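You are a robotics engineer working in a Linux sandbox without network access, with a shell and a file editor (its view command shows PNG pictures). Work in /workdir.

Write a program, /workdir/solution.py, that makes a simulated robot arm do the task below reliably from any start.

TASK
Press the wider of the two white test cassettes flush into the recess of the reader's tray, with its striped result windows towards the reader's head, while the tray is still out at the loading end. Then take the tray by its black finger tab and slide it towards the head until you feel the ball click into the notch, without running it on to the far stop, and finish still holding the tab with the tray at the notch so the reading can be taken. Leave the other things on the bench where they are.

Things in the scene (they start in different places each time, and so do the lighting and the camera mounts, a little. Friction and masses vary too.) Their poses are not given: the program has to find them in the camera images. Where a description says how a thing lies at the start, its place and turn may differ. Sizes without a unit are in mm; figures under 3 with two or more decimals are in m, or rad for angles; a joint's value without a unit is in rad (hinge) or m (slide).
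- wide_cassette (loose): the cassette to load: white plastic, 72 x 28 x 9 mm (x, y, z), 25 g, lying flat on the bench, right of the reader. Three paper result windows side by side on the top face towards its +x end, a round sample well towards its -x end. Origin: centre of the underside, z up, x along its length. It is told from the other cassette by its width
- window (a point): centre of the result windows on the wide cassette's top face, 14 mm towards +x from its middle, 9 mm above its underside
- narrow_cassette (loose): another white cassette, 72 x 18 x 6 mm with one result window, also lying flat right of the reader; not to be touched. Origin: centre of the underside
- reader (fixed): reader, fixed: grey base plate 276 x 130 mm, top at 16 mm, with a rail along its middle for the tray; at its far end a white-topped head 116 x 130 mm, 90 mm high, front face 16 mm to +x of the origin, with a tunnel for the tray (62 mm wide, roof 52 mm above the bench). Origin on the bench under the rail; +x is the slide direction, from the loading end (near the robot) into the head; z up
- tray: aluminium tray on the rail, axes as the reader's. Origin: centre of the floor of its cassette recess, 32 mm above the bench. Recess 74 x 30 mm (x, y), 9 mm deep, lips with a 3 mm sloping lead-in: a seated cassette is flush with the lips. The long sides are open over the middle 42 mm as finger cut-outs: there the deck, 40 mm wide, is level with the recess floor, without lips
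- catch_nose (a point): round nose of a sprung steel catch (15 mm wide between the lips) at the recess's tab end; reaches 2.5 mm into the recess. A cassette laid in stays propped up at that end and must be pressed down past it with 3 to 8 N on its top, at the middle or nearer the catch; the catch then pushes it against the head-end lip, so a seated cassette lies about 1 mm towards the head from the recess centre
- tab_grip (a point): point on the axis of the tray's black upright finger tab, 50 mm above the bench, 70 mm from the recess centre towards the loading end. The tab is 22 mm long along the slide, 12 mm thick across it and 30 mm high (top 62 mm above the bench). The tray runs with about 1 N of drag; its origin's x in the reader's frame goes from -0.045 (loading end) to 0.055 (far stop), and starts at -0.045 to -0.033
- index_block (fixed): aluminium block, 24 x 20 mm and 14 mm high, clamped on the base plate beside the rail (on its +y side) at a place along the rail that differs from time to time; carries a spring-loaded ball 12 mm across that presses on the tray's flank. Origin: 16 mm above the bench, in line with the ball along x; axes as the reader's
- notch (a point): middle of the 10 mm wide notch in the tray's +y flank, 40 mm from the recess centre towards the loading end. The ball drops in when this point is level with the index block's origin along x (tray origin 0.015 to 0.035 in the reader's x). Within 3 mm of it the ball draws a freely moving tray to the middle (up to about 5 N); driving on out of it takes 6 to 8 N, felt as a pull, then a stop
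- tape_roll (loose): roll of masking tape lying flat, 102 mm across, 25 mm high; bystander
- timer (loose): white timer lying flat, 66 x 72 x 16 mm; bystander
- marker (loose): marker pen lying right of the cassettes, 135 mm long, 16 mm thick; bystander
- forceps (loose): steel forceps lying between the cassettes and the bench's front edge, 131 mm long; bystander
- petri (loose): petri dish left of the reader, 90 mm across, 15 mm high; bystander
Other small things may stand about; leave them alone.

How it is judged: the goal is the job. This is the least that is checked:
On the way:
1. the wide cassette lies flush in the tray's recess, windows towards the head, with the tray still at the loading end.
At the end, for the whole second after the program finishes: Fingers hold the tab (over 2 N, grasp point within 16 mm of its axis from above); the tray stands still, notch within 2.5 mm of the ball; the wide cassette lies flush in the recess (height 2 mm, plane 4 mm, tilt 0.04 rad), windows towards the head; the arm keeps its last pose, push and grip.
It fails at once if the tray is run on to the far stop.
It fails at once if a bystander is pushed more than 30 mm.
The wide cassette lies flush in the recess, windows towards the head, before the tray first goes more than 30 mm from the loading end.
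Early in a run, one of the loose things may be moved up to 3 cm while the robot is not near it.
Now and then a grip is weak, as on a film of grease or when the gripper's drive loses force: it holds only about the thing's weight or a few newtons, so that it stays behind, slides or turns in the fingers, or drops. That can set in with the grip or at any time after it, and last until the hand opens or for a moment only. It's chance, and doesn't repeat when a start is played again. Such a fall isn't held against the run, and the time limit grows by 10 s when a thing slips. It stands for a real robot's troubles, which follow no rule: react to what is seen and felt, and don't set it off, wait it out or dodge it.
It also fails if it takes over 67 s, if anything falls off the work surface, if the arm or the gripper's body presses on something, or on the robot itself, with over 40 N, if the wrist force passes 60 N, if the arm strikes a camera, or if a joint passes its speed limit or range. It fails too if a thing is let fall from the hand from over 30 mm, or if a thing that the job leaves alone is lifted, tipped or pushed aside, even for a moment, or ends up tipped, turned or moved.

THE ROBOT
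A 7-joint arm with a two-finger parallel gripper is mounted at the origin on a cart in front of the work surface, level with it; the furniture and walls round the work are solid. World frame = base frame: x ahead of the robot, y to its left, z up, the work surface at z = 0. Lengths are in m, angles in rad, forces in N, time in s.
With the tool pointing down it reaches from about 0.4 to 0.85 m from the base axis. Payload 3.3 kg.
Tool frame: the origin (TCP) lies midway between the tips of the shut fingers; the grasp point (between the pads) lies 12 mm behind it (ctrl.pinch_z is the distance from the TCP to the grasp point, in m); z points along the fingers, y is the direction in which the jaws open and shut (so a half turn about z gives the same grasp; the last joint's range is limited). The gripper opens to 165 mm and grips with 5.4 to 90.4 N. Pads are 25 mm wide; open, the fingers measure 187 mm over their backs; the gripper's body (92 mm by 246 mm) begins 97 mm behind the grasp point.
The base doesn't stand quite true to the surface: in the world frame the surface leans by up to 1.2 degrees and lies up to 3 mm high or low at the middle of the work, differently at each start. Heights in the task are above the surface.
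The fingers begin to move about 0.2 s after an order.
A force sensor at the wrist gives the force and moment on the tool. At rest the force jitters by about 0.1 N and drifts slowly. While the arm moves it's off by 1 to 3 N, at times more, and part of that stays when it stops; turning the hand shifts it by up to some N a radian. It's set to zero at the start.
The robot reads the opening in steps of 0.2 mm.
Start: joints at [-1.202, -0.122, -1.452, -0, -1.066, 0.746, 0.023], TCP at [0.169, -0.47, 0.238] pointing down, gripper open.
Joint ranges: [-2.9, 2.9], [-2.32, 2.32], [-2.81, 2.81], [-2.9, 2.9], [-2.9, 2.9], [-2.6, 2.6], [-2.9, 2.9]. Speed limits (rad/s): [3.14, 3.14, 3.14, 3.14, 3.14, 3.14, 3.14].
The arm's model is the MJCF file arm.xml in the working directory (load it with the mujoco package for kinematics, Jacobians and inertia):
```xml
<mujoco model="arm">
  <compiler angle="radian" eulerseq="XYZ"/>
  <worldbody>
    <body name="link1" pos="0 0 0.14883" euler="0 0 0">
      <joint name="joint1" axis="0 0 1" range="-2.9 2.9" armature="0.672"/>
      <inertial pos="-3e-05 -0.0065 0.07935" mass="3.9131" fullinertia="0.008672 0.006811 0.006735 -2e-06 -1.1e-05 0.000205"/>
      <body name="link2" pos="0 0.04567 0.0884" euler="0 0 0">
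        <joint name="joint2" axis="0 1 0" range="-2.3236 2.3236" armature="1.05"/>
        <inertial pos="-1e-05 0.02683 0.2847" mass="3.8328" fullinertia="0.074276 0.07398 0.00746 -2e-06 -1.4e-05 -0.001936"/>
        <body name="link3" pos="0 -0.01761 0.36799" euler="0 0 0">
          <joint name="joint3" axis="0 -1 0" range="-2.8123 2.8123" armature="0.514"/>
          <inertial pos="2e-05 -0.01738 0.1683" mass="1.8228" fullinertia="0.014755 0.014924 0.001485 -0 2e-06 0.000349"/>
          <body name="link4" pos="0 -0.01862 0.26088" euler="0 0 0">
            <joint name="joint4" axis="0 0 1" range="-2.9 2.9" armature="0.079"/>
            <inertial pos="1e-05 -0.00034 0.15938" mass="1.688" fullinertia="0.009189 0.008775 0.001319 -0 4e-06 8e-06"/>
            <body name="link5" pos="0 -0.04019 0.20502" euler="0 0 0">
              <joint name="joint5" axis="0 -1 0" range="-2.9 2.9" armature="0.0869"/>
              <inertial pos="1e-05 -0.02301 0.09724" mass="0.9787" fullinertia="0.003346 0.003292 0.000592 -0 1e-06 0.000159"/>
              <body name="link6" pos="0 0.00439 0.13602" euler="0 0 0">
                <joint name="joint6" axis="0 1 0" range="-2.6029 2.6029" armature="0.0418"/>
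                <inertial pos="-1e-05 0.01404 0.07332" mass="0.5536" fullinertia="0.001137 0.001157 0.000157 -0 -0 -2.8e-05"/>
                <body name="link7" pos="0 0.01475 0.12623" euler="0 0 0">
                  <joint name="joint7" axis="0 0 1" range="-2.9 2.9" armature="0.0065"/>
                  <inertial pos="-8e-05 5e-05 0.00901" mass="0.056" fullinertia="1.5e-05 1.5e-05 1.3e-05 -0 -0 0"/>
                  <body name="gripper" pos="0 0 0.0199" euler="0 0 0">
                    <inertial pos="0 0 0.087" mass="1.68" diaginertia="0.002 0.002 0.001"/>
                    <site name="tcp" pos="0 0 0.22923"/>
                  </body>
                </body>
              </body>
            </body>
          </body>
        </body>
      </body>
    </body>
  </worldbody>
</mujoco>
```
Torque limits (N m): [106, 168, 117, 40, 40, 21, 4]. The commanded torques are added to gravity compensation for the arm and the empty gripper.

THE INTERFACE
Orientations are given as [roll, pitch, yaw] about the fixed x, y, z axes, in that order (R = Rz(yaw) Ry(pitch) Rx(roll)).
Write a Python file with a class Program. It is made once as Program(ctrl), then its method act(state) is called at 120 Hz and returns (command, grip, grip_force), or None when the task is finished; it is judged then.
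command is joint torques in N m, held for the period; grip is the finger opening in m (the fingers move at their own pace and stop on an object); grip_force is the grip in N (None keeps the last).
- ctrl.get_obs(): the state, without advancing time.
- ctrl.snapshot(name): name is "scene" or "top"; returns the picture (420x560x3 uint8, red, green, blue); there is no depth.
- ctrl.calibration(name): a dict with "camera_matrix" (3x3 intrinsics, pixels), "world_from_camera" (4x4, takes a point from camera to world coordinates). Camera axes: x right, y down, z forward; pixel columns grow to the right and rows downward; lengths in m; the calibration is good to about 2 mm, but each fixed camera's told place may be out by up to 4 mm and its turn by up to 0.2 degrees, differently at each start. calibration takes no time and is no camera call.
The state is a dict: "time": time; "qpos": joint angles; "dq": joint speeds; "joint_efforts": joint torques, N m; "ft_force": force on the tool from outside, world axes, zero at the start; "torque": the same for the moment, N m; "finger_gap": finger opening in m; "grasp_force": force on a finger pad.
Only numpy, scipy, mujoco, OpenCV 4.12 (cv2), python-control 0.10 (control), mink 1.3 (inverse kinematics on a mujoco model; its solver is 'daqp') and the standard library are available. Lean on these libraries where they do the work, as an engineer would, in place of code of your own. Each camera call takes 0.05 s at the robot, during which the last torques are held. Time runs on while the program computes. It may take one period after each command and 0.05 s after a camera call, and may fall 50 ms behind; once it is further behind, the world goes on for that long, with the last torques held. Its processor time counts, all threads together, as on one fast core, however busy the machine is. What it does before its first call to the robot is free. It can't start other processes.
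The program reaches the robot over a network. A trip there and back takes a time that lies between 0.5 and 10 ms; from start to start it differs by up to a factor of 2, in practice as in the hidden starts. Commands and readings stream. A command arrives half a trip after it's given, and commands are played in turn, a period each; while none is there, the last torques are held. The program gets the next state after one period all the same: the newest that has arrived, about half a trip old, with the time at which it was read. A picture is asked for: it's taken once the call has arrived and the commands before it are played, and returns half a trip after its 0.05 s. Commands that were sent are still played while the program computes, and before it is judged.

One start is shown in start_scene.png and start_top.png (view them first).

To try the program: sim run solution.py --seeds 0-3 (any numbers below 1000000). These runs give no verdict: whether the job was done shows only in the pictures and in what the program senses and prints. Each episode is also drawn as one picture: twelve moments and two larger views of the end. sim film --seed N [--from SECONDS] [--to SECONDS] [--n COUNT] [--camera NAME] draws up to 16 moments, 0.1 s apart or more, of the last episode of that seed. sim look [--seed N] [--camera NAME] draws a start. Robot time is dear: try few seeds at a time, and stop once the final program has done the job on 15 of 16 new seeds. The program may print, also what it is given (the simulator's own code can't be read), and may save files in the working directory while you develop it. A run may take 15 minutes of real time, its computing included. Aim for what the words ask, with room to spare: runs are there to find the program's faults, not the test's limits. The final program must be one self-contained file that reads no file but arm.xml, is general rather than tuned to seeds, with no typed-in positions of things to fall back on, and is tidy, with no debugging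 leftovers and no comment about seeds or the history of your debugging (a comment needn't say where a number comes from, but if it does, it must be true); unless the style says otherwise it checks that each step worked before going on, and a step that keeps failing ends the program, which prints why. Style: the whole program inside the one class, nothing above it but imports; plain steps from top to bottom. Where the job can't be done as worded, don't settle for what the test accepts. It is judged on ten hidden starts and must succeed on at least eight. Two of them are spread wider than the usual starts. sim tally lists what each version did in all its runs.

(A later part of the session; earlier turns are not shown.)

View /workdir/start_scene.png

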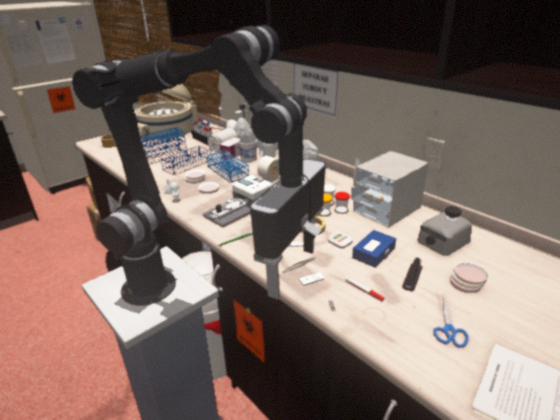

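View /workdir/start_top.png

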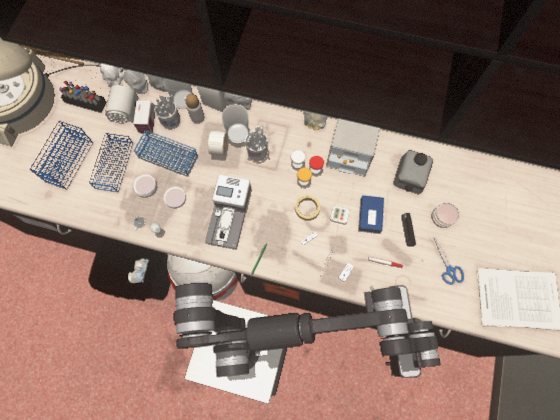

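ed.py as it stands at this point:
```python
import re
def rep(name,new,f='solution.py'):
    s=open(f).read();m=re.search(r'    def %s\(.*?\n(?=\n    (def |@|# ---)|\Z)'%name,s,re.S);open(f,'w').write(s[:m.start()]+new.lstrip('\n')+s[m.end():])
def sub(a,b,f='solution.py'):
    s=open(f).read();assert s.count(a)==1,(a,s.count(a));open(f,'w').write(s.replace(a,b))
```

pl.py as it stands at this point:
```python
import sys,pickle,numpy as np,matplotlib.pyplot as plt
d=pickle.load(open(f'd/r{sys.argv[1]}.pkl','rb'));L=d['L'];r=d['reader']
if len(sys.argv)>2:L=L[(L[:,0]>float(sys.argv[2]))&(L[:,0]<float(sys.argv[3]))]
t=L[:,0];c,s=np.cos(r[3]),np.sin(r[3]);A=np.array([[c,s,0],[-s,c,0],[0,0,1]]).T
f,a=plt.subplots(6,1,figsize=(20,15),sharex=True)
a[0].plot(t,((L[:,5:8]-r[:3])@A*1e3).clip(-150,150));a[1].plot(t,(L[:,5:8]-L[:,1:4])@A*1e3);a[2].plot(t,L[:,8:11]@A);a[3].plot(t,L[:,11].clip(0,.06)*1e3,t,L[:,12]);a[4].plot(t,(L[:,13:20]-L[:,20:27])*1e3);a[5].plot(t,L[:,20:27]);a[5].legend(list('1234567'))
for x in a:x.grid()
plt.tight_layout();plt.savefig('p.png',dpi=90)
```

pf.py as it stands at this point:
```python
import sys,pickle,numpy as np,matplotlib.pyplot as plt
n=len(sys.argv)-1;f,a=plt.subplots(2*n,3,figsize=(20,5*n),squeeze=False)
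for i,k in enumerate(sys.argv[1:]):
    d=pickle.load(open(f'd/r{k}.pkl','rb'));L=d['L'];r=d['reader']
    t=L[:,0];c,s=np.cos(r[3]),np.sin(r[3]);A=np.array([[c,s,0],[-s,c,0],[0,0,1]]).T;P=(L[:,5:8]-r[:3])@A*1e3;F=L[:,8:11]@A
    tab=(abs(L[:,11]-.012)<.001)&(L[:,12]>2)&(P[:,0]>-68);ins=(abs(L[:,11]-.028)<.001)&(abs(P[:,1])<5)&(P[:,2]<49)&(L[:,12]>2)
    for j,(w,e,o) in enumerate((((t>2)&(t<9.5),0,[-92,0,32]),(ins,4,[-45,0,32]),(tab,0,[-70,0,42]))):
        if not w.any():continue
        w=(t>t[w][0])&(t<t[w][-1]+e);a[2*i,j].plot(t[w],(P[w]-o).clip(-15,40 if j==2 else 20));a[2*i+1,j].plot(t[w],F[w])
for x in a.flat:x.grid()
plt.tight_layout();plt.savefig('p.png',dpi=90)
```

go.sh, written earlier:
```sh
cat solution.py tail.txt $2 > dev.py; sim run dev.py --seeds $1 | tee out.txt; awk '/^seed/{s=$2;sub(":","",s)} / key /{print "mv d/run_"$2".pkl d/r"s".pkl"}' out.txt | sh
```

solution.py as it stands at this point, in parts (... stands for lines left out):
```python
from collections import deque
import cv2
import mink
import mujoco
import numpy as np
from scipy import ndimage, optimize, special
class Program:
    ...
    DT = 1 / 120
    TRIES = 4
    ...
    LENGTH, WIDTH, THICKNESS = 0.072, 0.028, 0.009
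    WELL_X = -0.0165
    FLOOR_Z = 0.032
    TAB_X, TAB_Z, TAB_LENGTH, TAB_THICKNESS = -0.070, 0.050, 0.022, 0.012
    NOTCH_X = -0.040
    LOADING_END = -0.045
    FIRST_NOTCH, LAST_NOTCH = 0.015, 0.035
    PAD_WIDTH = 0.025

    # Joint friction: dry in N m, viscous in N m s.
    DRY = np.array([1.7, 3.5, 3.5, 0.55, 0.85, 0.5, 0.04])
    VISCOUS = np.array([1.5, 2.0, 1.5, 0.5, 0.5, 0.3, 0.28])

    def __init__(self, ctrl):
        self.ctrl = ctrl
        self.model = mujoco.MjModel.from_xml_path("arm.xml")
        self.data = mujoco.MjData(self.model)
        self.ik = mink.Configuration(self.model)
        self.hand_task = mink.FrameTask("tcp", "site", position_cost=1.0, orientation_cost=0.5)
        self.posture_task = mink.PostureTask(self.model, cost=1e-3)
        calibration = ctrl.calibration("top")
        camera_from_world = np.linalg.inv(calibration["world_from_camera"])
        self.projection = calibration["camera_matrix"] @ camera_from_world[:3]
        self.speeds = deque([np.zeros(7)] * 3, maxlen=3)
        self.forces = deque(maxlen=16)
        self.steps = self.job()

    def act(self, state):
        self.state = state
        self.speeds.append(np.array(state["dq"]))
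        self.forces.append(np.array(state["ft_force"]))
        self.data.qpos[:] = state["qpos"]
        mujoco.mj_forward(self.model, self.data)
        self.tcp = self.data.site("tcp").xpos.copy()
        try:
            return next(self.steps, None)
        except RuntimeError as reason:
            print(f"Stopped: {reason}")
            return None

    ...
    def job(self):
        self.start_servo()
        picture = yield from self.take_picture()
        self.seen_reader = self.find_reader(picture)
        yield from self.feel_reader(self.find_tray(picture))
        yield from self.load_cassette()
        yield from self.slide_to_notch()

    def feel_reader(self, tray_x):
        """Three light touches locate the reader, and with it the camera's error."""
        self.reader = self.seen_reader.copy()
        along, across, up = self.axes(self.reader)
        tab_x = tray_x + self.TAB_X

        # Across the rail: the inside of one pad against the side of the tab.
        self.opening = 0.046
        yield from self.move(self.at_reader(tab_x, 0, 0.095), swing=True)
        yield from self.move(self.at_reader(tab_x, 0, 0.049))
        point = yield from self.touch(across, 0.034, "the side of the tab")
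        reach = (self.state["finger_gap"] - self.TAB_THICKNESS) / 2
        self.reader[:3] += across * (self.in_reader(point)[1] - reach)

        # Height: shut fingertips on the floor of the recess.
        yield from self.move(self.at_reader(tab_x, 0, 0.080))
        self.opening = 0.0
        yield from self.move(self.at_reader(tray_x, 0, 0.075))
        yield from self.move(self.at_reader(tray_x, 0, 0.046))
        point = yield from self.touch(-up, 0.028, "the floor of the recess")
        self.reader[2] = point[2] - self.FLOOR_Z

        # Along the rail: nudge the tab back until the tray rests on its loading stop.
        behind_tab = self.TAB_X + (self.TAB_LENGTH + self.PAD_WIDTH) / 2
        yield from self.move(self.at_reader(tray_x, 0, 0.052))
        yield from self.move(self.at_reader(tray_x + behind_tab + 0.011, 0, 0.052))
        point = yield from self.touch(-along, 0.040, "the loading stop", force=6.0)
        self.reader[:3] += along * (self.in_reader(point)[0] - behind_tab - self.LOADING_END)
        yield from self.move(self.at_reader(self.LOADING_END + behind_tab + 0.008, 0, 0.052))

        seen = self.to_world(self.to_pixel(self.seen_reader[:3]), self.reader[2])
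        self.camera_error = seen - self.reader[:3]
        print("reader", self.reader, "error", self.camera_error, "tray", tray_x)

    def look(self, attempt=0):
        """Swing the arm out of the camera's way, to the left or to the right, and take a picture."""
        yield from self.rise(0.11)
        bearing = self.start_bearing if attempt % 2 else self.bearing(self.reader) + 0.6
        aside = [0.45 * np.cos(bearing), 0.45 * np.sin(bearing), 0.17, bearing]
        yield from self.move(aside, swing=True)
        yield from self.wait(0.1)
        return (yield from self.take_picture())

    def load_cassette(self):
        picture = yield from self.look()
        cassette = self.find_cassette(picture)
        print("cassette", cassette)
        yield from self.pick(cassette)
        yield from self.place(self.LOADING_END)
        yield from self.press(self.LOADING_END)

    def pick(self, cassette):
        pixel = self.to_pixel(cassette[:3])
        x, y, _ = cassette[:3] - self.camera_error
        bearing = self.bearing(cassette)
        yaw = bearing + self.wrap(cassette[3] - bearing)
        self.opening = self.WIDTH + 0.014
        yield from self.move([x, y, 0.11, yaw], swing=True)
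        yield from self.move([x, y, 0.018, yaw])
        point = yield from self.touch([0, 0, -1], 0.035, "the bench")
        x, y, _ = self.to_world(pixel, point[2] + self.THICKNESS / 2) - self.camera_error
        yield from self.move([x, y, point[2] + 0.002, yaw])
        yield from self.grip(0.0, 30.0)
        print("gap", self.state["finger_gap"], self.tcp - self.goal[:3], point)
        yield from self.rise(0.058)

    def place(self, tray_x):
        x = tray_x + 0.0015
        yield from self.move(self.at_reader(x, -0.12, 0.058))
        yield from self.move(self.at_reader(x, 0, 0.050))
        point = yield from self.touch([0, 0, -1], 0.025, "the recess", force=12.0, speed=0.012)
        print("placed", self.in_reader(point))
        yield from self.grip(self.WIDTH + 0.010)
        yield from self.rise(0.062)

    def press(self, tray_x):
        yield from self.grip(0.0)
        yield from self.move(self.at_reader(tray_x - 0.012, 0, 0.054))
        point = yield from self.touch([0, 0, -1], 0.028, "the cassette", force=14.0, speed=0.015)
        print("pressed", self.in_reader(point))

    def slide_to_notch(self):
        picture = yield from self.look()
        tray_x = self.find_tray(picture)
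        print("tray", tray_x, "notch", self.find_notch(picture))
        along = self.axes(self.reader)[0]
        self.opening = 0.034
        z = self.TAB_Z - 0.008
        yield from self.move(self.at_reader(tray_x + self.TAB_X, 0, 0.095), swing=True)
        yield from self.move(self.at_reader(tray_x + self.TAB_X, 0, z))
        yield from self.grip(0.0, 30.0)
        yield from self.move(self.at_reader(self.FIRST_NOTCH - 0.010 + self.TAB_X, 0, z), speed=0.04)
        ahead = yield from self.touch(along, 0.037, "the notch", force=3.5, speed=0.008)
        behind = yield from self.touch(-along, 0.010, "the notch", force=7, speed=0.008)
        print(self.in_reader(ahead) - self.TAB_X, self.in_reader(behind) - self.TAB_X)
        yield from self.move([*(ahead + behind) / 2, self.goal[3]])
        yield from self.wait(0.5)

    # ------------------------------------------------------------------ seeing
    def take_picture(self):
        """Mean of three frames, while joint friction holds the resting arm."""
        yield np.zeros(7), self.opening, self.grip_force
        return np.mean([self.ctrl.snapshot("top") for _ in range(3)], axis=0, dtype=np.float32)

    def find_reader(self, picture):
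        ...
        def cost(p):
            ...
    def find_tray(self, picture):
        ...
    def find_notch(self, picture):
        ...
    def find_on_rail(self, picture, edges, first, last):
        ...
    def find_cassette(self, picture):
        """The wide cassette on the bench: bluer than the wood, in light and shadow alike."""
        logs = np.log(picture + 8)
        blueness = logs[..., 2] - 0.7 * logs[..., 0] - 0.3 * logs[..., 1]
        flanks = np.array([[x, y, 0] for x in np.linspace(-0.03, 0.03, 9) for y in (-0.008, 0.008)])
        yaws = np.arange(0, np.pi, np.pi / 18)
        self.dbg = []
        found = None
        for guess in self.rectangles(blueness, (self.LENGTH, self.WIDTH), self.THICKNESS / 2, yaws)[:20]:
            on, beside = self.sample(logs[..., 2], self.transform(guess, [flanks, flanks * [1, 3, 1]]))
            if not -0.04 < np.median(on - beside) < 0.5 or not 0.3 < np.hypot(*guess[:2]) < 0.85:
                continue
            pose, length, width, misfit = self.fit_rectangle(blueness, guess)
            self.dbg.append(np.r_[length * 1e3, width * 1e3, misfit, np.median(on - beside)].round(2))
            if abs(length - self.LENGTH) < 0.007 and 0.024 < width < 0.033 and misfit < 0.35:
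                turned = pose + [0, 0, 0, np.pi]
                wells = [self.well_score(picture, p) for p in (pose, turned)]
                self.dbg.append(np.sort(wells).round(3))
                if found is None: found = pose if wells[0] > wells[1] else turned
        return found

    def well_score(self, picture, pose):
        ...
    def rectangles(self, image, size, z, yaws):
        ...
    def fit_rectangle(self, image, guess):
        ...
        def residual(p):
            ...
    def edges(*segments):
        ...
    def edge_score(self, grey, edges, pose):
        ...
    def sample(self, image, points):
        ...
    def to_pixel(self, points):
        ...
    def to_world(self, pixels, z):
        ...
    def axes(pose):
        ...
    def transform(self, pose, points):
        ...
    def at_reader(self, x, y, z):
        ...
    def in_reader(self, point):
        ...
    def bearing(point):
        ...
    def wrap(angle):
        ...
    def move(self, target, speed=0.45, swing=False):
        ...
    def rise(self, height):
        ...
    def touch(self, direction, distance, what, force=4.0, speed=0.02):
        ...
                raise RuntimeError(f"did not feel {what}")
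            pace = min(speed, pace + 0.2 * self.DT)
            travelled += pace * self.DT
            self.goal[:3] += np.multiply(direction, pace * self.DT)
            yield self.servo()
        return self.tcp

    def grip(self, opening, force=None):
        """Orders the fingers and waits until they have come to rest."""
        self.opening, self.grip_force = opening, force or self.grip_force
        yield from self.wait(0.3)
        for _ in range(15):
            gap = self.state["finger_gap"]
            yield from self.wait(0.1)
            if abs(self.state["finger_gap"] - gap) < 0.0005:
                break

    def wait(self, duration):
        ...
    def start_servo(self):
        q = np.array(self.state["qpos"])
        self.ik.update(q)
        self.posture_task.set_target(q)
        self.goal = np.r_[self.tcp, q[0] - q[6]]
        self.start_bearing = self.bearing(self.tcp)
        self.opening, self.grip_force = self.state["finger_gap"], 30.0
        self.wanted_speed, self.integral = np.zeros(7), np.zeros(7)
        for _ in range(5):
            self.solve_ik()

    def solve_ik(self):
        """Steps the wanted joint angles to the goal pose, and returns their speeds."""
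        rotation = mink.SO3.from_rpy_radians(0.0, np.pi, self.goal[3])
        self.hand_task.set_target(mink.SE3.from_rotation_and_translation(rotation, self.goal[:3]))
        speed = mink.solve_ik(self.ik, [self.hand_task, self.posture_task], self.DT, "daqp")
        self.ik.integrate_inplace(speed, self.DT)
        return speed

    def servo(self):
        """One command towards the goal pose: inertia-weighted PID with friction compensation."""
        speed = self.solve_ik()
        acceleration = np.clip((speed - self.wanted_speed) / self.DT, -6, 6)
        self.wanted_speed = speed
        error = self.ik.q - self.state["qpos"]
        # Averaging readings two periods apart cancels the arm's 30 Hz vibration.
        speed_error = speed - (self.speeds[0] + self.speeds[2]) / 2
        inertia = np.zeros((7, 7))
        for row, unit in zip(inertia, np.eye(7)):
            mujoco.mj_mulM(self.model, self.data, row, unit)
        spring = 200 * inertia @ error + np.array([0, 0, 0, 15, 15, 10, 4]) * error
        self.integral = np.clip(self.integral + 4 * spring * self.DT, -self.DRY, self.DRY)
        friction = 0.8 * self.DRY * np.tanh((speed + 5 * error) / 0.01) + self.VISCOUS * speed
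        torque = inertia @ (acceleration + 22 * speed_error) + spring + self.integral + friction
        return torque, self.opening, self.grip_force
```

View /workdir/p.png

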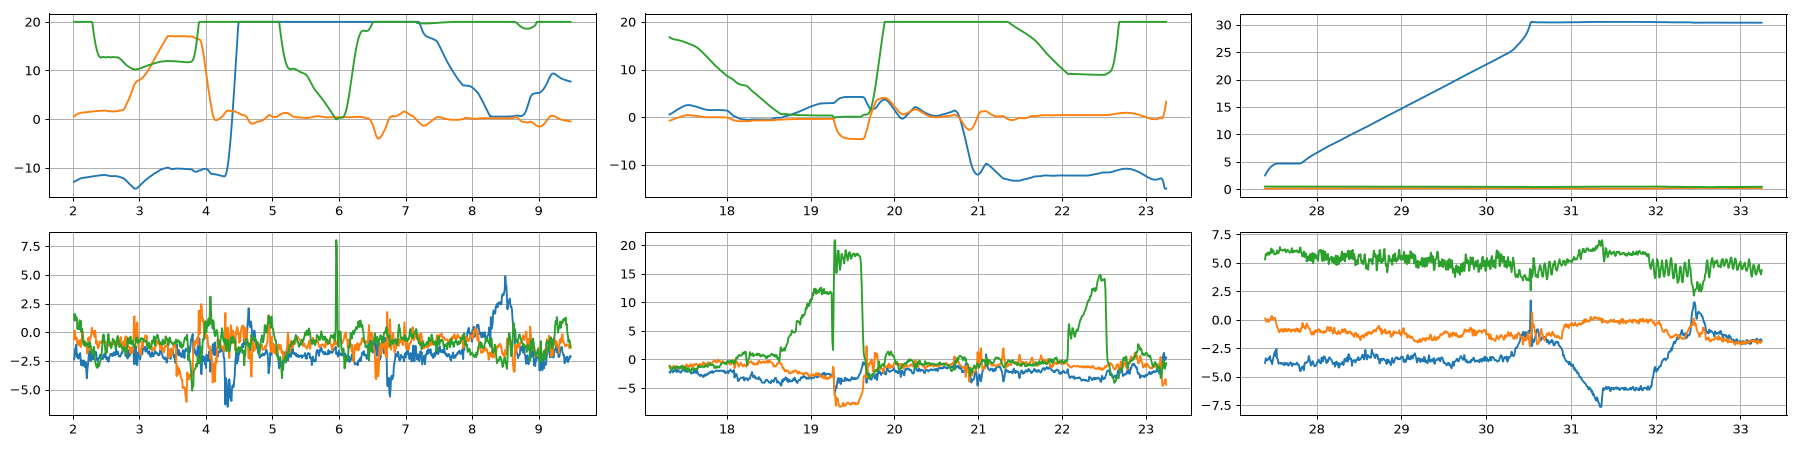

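```bash
cd /workdir; python3 - <<'E'
from ed import *
sub('''    DRY = np.array([1.7, 3.5, 3.5, 0.55, 0.85, 0.5, 0.04])
    VISCOUS = np.array([1.5, 2.0, 1.5, 0.5, 0.5, 0.3, 0.28])''','''    DRY = np.array([1.55, 4.2, 3.95, 0.5, 0.72, 0.41, 0.04])
    VISCOUS = np.array([1.9, 1.4, 1.3, 0.7, 0.7, 0.6, 0.26])''')
sub('''    PAD_WIDTH = 0.025
''','''    PAD_WIDTH = 0.025

    TIP_CLEARANCE = 0.0025  # fingertips above the underside of the held cassette
    CARRY_Z = 0.056
    MAX_TWIST = 2.78  # of the last joint, in rad
    GRIP_FORCE = 50.0
''')
sub('''        self.forces = deque(maxlen=16)
''','''        self.forces = deque(maxlen=16)
        self.trail = deque(maxlen=7)
''')
sub('''.xpos.copy()
''','''.xpos.copy()
        self.trail.append(self.tcp)
''')
sub('''        mujoco.mj_forward(self.model, self.data)''','''        self.data.qvel[:] = state["dq"]
        mujoco.mj_forward(self.model, self.data)''')
sub('''        self.data = mujoco.MjData''','''        self.model.opt.gravity[:] = 0  # the robot compensates gravity itself
        self.data = mujoco.MjData''')
rep('feel_reader','''
    def feel_reader(self, tray_x):
        """Three light touches locate the reader, and with it the camera's error."""
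        self.reader = self.seen_reader.copy()
        along, across, up = self.axes(self.reader)
        tab_x = tray_x + self.TAB_X

        # Across the rail: the inside of one pad against the side of the tab.
        self.opening = 0.044
        yield from self.move(self.at_reader(tab_x, 0, 0.095), swing=True)
        yield from self.move(self.at_reader(tab_x, 0, 0.048))
        point = yield from self.touch(across, 0.036, force=3.5)
        self.require(point is not None, "did not feel the side of the tab")
        reach = (self.state["finger_gap"] - self.TAB_THICKNESS) / 2
        self.reader[:3] += across * (self.in_reader(point)[1] - reach)

        # Height: shut fingertips on the floor of the recess.
        yield from self.move(self.at_reader(tab_x, 0, 0.082))
        self.opening = 0.0
        yield from self.move(self.at_reader(tray_x, 0, 0.080))
        yield from self.move(self.at_reader(tray_x, 0, 0.048))
        point = yield from self.touch(-up, 0.032, force=4.0)
        self.require(point is not None, "did not feel the floor of the recess")
        self.reader[2] = point[2] - self.FLOOR_Z

        # Along the rail: nudge the tab back until the tray rests on its loading stop.
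        at_tab = self.TAB_X + (self.TAB_LENGTH + self.PAD_WIDTH) / 2
        yield from self.rise(0.052)
        yield from self.move(self.at_reader(tray_x + at_tab + 0.012, 0, 0.052))
        point = yield from self.touch(-along, 0.045, force=4.5)
        self.require(point is not None, "did not feel the tray's loading stop")
        self.reader[:3] += along * (self.in_reader(point)[0] - at_tab - self.LOADING_END)
        yield from self.move(self.at_reader(self.LOADING_END + at_tab + 0.008, 0, 0.056))

        seen = self.to_world(self.to_pixel(self.seen_reader[:3]), self.reader[2])
        self.camera_error = seen - self.reader[:3]
        print("reader", self.reader, "error", self.camera_error, "tray", tray_x) #D
        self.require(np.linalg.norm(self.camera_error) < 0.018, "touch and sight disagree on the reader")
''')
rep('load_cassette','''
    def load_cassette(self):
        """Picks, lays in and presses until the cassette is felt flush and seen the right way round."""
        picture = self.before = yield from self.look()
        self.tray_error = self.find_tray(picture) - self.LOADING_END
        print("tray error", self.tray_error) #D
        for _ in range(self.TRIES):
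            tray_x = self.find_tray(picture) - self.tray_error
            self.require(tray_x < self.LOADING_END + 0.022, "the tray has left the loading end")
            cassette = self.find_cassette(picture)
            if cassette is None:
                cassette = self.find_cassette((yield from self.look(self.start_bearing)))
            self.require(cassette is not None, "the wide cassette is not to be seen lying face up")
            print(self.state["time"], "cassette", cassette, "tray", tray_x) #D

            laid_in = self.in_recess(cassette, tray_x)
            if not laid_in:
                laid_in = (yield from self.pick(cassette)) and (yield from self.lay_in(tray_x))
            flush = laid_in and (yield from self.press(tray_x))
            picture = yield from self.look()
            if flush and self.faces_head(picture):
                return picture
            print("The cassette is not seated yet.")
        raise RuntimeError("could not seat the cassette")

    def in_recess(self, cassette, tray_x):
        return False

    def faces_head(self, picture):
        """Whether the cassette in the recess shows its sample well at the tab end."""
        centre = [self.find_tray(picture) + 0.001, 0, self.FLOOR_Z + self.THICKNESS / 2]
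        pose = np.r_[self.transform(self.seen_reader, centre), self.seen_reader[3]]
        print("wells", self.well_score(picture, pose), self.well_score(picture, pose + [0, 0, 0, np.pi])) #D
        return self.well_score(picture, pose) > self.well_score(picture, pose + [0, 0, 0, np.pi])
''')
rep('look','''
    def look(self, bearing=None):
        """Swings the arm out of the camera's way, by default left of the reader, and takes a picture."""
        if bearing is None:
            bearing = self.bearing(self.reader) + 0.6
        if self.goal[2] < 0.10:
            yield from self.rise(0.11)
        yield from self.move([0.45 * np.cos(bearing), 0.45 * np.sin(bearing), 0.17, bearing], swing=True)
        yield from self.wait(0.1)
        return (yield from self.take_picture())
''')
rep('pick','''
    def pick(self, cassette):
        """Takes hold of the seen cassette, with the hand's yaw towards the windows."""
        pixel = self.to_pixel(cassette[:3])
        bearing = self.bearing(cassette)
        twist = self.wrap(cassette[3] - bearing)
        underside = cassette[2] - self.THICKNESS / 2
        if abs(twist) > self.MAX_TWIST:
            # Beyond the last joint's range: take it the other way round and turn it a little first.
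            half_turn = np.copysign(np.pi, twist)
            if not (yield from self.grasp(pixel, underside, bearing + twist - half_turn)):
                return False
            twist = np.copysign(self.MAX_TWIST, twist)
            yield from self.move(self.goal + [0, 0, 0.004, 0])
            yield from self.move([*self.goal[:3], bearing + twist - half_turn])
            yield from self.put_down()
            yield from self.rise(0.11)
        return (yield from self.grasp(pixel, underside, bearing + twist))

    def grasp(self, pixel, underside, yaw):
        """Feels for the surface on both sides of the cassette, then closes just above it."""
        x, y, _ = self.to_world(pixel, underside + self.THICKNESS / 2) - self.camera_error
        self.opening = self.WIDTH + 0.013
        yield from self.move([x, y, 0.11, yaw], swing=True)
        yield from self.move([x, y, underside + 0.018, yaw])
        point = yield from self.touch([0, 0, -1], 0.045, force=4.0)
        if point is None:
            return False
        x, y, _ = self.to_world(pixel, point[2] + self.THICKNESS / 2) - self.camera_error
        yield from self.move([x, y, point[2] + self.TIP_CLEARANCE, yaw])
        yield from self.grip(0.0)
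        print("gap", self.state["finger_gap"], self.state["grasp_force"], self.tcp - self.goal[:3], point) #D
        if self.holds(self.WIDTH):
            return True
        yield from self.grip(self.WIDTH + 0.013)
        return False

    def put_down(self):
        """Lets go, first lowering on to what lies beneath if anything is between the fingers."""
        if self.state["finger_gap"] > 0.004:
            yield from self.touch([0, 0, -1], 0.075, force=4.0)
            yield from self.grip(self.WIDTH + 0.010)
''')
rep('place','''
    def lay_in(self, tray_x):
        """Carries the cassette low, in from the side between tab and head, and sets it in the recess."""
        x = tray_x + 0.001
        yield from self.rise(self.CARRY_Z)
        side = np.clip(self.in_reader(self.goal)[1], -0.125, 0.125)
        for y in (side, 0):
            if self.state["finger_gap"] < self.WIDTH - 0.003:
                yield from self.put_down()
                return False
            yield from self.move(self.at_reader(x, y, self.CARRY_Z))

        # A cassette that lands on an end lip is tried again a little further along the rail.
        for shift in (0, 0.004, -0.004):
            if self.state["finger_gap"] < self.WIDTH - 0.003:
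                break
            yield from self.move(self.at_reader(x + shift, 0, 0.048))
            point = yield from self.touch([0, 0, -1], 0.025, force=10.0, speed=0.015)
            print(self.state["time"], "placed", self.in_reader(point) - [x, 0, self.FLOOR_Z]) #D
            if point is not None and self.in_reader(point)[2] < self.FLOOR_Z + self.TIP_CLEARANCE + 0.004:
                yield from self.grip(self.WIDTH + 0.010)
                yield from self.rise(self.CARRY_Z)
                return True
            yield from self.rise(0.048)
        yield from self.put_down()
        return False
''')
rep('press','''
    def press(self, tray_x):
        """Presses the cassette past the catch with shut fingertips; their height tells if it is flush."""
        self.opening = 0.0
        if self.goal[2] > 0.10:
            yield from self.move(self.at_reader(tray_x, 0, 0.11), swing=True)
        yield from self.move(self.at_reader(tray_x - 0.008, 0, 0.053))
        point = yield from self.touch([0, 0, -1], 0.028, force=13.0)
        print("pressed", self.in_reader(point)) #D
        return point is not None and abs(self.in_reader(point)[2] - self.FLOOR_Z - self.THICKNESS) < 0.0012
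''')
rep('slide_to_notch','''
    def slide_to_notch(self, picture):
        """Slides the tray by its tab until the ball clicks in, taking a new grip after a slip."""
        notch_x = self.find_notch(self.before)
        for _ in range(self.TRIES):
            tray_x = self.find_tray(picture) - self.tray_error
            print(self.state["time"], "tray", tray_x, "notch", notch_x) #D
            self.opening = 0.030
            yield from self.move(self.at_reader(tray_x + self.TAB_X, 0, 0.105), swing=True)
            yield from self.move(self.at_reader(tray_x + self.TAB_X, 0, self.TAB_Z - 0.008))
            yield from self.grip(0.0)
            if self.holds(self.TAB_THICKNESS) and (yield from self.feel_for_click(tray_x, notch_x)):
                return
            print("The tray is not held at the notch yet.")
            yield from self.grip(0.030)
            self.on_rail = False
            picture = yield from self.look()
        raise RuntimeError("could not bring the tray to the notch")

    def feel_for_click(self, tray_x, notch_x):
        """The notch is where the tray stands fast against both a light push and a light pull."""
        along = self.axes(self.reader)[0]
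        self.on_rail = True
        start = max(tray_x, self.FIRST_NOTCH - 0.010)
        yield from self.move(self.goal + np.r_[along * (start - tray_x), 0], speed=0.04)
        ahead = yield from self.touch(along, self.LAST_NOTCH + 0.008 - start, force=2.3, speed=0.010)
        if ahead is None:
            return False
        behind = yield from self.touch(-along, 0.006, force=2.8, speed=0.010)
        print("click", self.in_reader(ahead)[0] - self.TAB_X, behind is not None and (ahead - behind) @ along) #D
        if behind is None or (ahead - behind) @ along > 0.002:
            return False
        yield from self.wait(0.3)
        # Unless the tab has slipped in the fingers, the hand stands where the notch or the tray was seen.
        hand_x = self.in_reader(self.tcp)[0] - self.TAB_X
        return min(abs(hand_x - notch_x), abs(hand_x - tray_x)) < 0.007 and self.holds(self.TAB_THICKNESS)

    def holds(self, width):
        return abs(self.state["finger_gap"] - width) < 0.002 and self.state["grasp_force"] > self.GRIP_FORCE / 2

    @staticmethod
    def require(condition, reason):
        if not condition:
            raise RuntimeError(reason)
''')
sub('''        yield from self.load_cassette()
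        yield from self.slide_to_notch()
''','''        picture = yield from self.load_cassette()
        yield from self.slide_to_notch(picture)
        print("Done: the cassette is seated and the tray is held at the notch.")
''')
rep('touch','''
    def touch(self, direction, distance, force, speed=0.02):
        """Advances until stopped with this force, then eases off. Returns the TCP there, or None."""
        direction = np.asarray(direction, dtype=float)
        yield from self.wait(0.2)
        rest = np.mean(self.forces, axis=0)
        travelled, pace, point = 0.0, 0.0, None
        while point is None and travelled < distance:
            pace = min(speed, pace + 0.2 * self.DT)
            travelled += pace * self.DT
            self.goal[:3] += direction * pace * self.DT
            yield self.servo()
            resistance = (rest - np.mean(list(self.forces)[-6:], axis=0)) @ direction
            headway = (self.trail[-1] - self.trail[0]) @ direction / (6 * self.DT)
            if resistance > force and (headway < 0.25 * speed or resistance > force + 6):
                point = self.tcp
        self.integral[:] = 0
        yield from self.move(self.goal + np.r_[direction * ((self.tcp - self.goal[:3]) @ direction), 0])
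        return point
''')
sub('''opening, force=None):''','opening):');sub('''self.opening, self.grip_force = opening, force or self.grip_force''','self.opening = opening')
sub('''        self.opening, self.grip_force = self.state["finger_gap"], 30.0
        self.wanted_speed, self.integral = np.zeros(7), np.zeros(7)
        for _ in range(5):
            self.solve_ik()
''','''        self.opening = self.state["finger_gap"]
        self.integral = np.zeros(7)
        self.on_rail, self.give = False, np.zeros(3)
        for _ in range(5):
            self.solve_ik()
        self.wanted = deque([(self.ik.q, np.zeros(7))] * 3, maxlen=3)
''')
sub('rotation, self.goal[:3]))','rotation, self.goal[:3] + self.give))')
sub('np.zeros(7), self.opening, self.grip_force','np.zeros(7), self.opening, self.GRIP_FORCE')
rep('servo','''
    def servo(self):
        """One command towards the goal pose: inertia-weighted PID with friction compensation."""
        # While it holds the tab, the hand gives way across the rail.
        crosswise = self.axes(self.reader)[1:]
        give = crosswise.T @ crosswise @ (self.tcp - self.goal[:3]) if self.on_rail else 0
        self.give += 5 * self.DT * (give - self.give)

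        speed = self.solve_ik()
        acceleration = np.clip((speed - self.wanted[-1][1]) / self.DT, -8, 8)
        self.wanted.append((self.ik.q, speed))
        # Readings lag behind commands, so they are compared with what was wanted two periods ago.
        error = self.wanted[0][0] - self.state["qpos"]
        # Averaging speeds read two periods apart cancels the arm's 30 Hz vibration.
        speed_error = self.wanted[0][1] - (self.speeds[0] + self.speeds[2]) / 2

        spring, drive = np.zeros(7), np.zeros(7)
        mujoco.mj_mulM(self.model, self.data, spring, 200 * error)
        mujoco.mj_mulM(self.model, self.data, drive, acceleration + 24 * speed_error)
        spring += self.WRIST_STIFFNESS * error
        self.integral = np.clip(self.integral + 3 * spring * self.DT, -0.35 * self.DRY, 0.35 * self.DRY)
        friction = 0.9 * self.DRY * np.tanh((speed + 5 * error) / 0.008) + self.VISCOUS * speed
        return drive + spring + self.integral + friction + self.data.qfrc_bias, self.opening, self.GRIP_FORCE
''')
sub('''0.6, 0.26])
''','''0.6, 0.26])
    WRIST_STIFFNESS = np.array([0, 0, 0, 15, 15, 10, 4])  # extra for the light joints, in N m / rad
''')
sub('''                if found is None: found =''','''                if found is None and max(wells) > 0.06: found =''')
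E
sh go.sh 1-3; python3 pl.py 2; cp p.png p1.png; python3 pf.py 1 2 3
```

View /workdir/p.png

View /workdir/p1.png

```text
seed 1: ran (29.7 s, 0.34 s of it while the program computed)
  peaks (forces smoothed over 0.04 s; joint_speed as a share of its limit): {'wrist_N': 12.78, 'joint_speed': 0.75}
  printed:
    key 0.042509
    reader [0.503  0.2461 0.0006 0.3152] error [-0.0033  0.0059  0.    ] tray -0.03849999999999999
    tray error 0.0005000000000000004
    11.5 cassette [ 0.4652 -0.0789  0.0045  3.9836] tray -0.045
    gap 0.027528 49.99703764915466 [ 0.0004  0.0002 -0.001 ] [ 0.4684 -0.0846  0.0011]
    21.55 placed [ 0.0006  0.     -0.0001]
    pressed [-0.0521 -0.0002  0.0436]
    The cassette is not seated yet.
    Stopped: the wide cassette is not to be seen lying face up
    end 28.1583
seed 2: ran (35.78 s, 0.19 s of it while the program computed)
  peaks (forces smoothed over 0.04 s; joint_speed as a share of its limit): {'wrist_N': 12.64, 'joint_speed': 0.75}
  printed:
    key -0.007508
    reader [ 0.5854  0.1604  0.0023 -0.1338] error [ 0.0052 -0.0016  0.    ] tray -0.041999999999999996
    tray error -0.0010000000000000009
    11.7 cassette [ 0.4369 -0.3698  0.0045  3.0974] tray -0.045
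    gap 0.027341999999999998 49.98253405094147 [ 0.0001 -0.0001 -0.0005] [ 0.432  -0.3679 -0.0052]
    22.2667 placed [ 0.0003 -0.0001  0.0025]
    pressed [-0.0533  0.0008  0.0408]
    wells 0.12530375 0.020140171
    26.8667 tray -0.0445 notch 0.026000000000000013
    click 0.027196951198961004 3.9059564932245935e-05
    Done: the cassette is seated and the tray is held at the notch.
    end 34.475
seed 3: ran (34.81 s, 0.17 s of it while the program computed)
  peaks (forces smoothed over 0.04 s; joint_speed as a share of its limit): {'wrist_N': 12.28, 'joint_speed': 0.76}
  printed:
    key -0.020214
    reader [ 0.5218  0.1498 -0.0018  0.2535] error [ 0.0001 -0.0038  0.    ] tray -0.03549999999999999
    tray error 0.0005000000000000004
    12.0917 cassette [ 0.5649 -0.1662  0.0045  1.7896] tray -0.045
    gap 0.027341999999999998 49.994375109672546 [ 0.0004  0.0001 -0.001 ] [ 0.5649 -0.162  -0.0015]
    21.8417 placed [0.0005 0.0002 0.0019]
    pressed [-0.053   0.0004  0.0405]
    wells 0.26796913 0.033194542
    26.3917 tray -0.045 notch 0.02300000000000001
    click 0.023585739734594643 7.300456501812404e-05
    Done: the cassette is seated and the tray is held at the notch.
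    end 33.5
seed 1 drawn, picture: /workdir/pics/film_29_1.png
seed 2 drawn, picture: /workdir/pics/film_29_2.png
seed 3 drawn, picture: /workdir/pics/film_29_3.png
3 run
```

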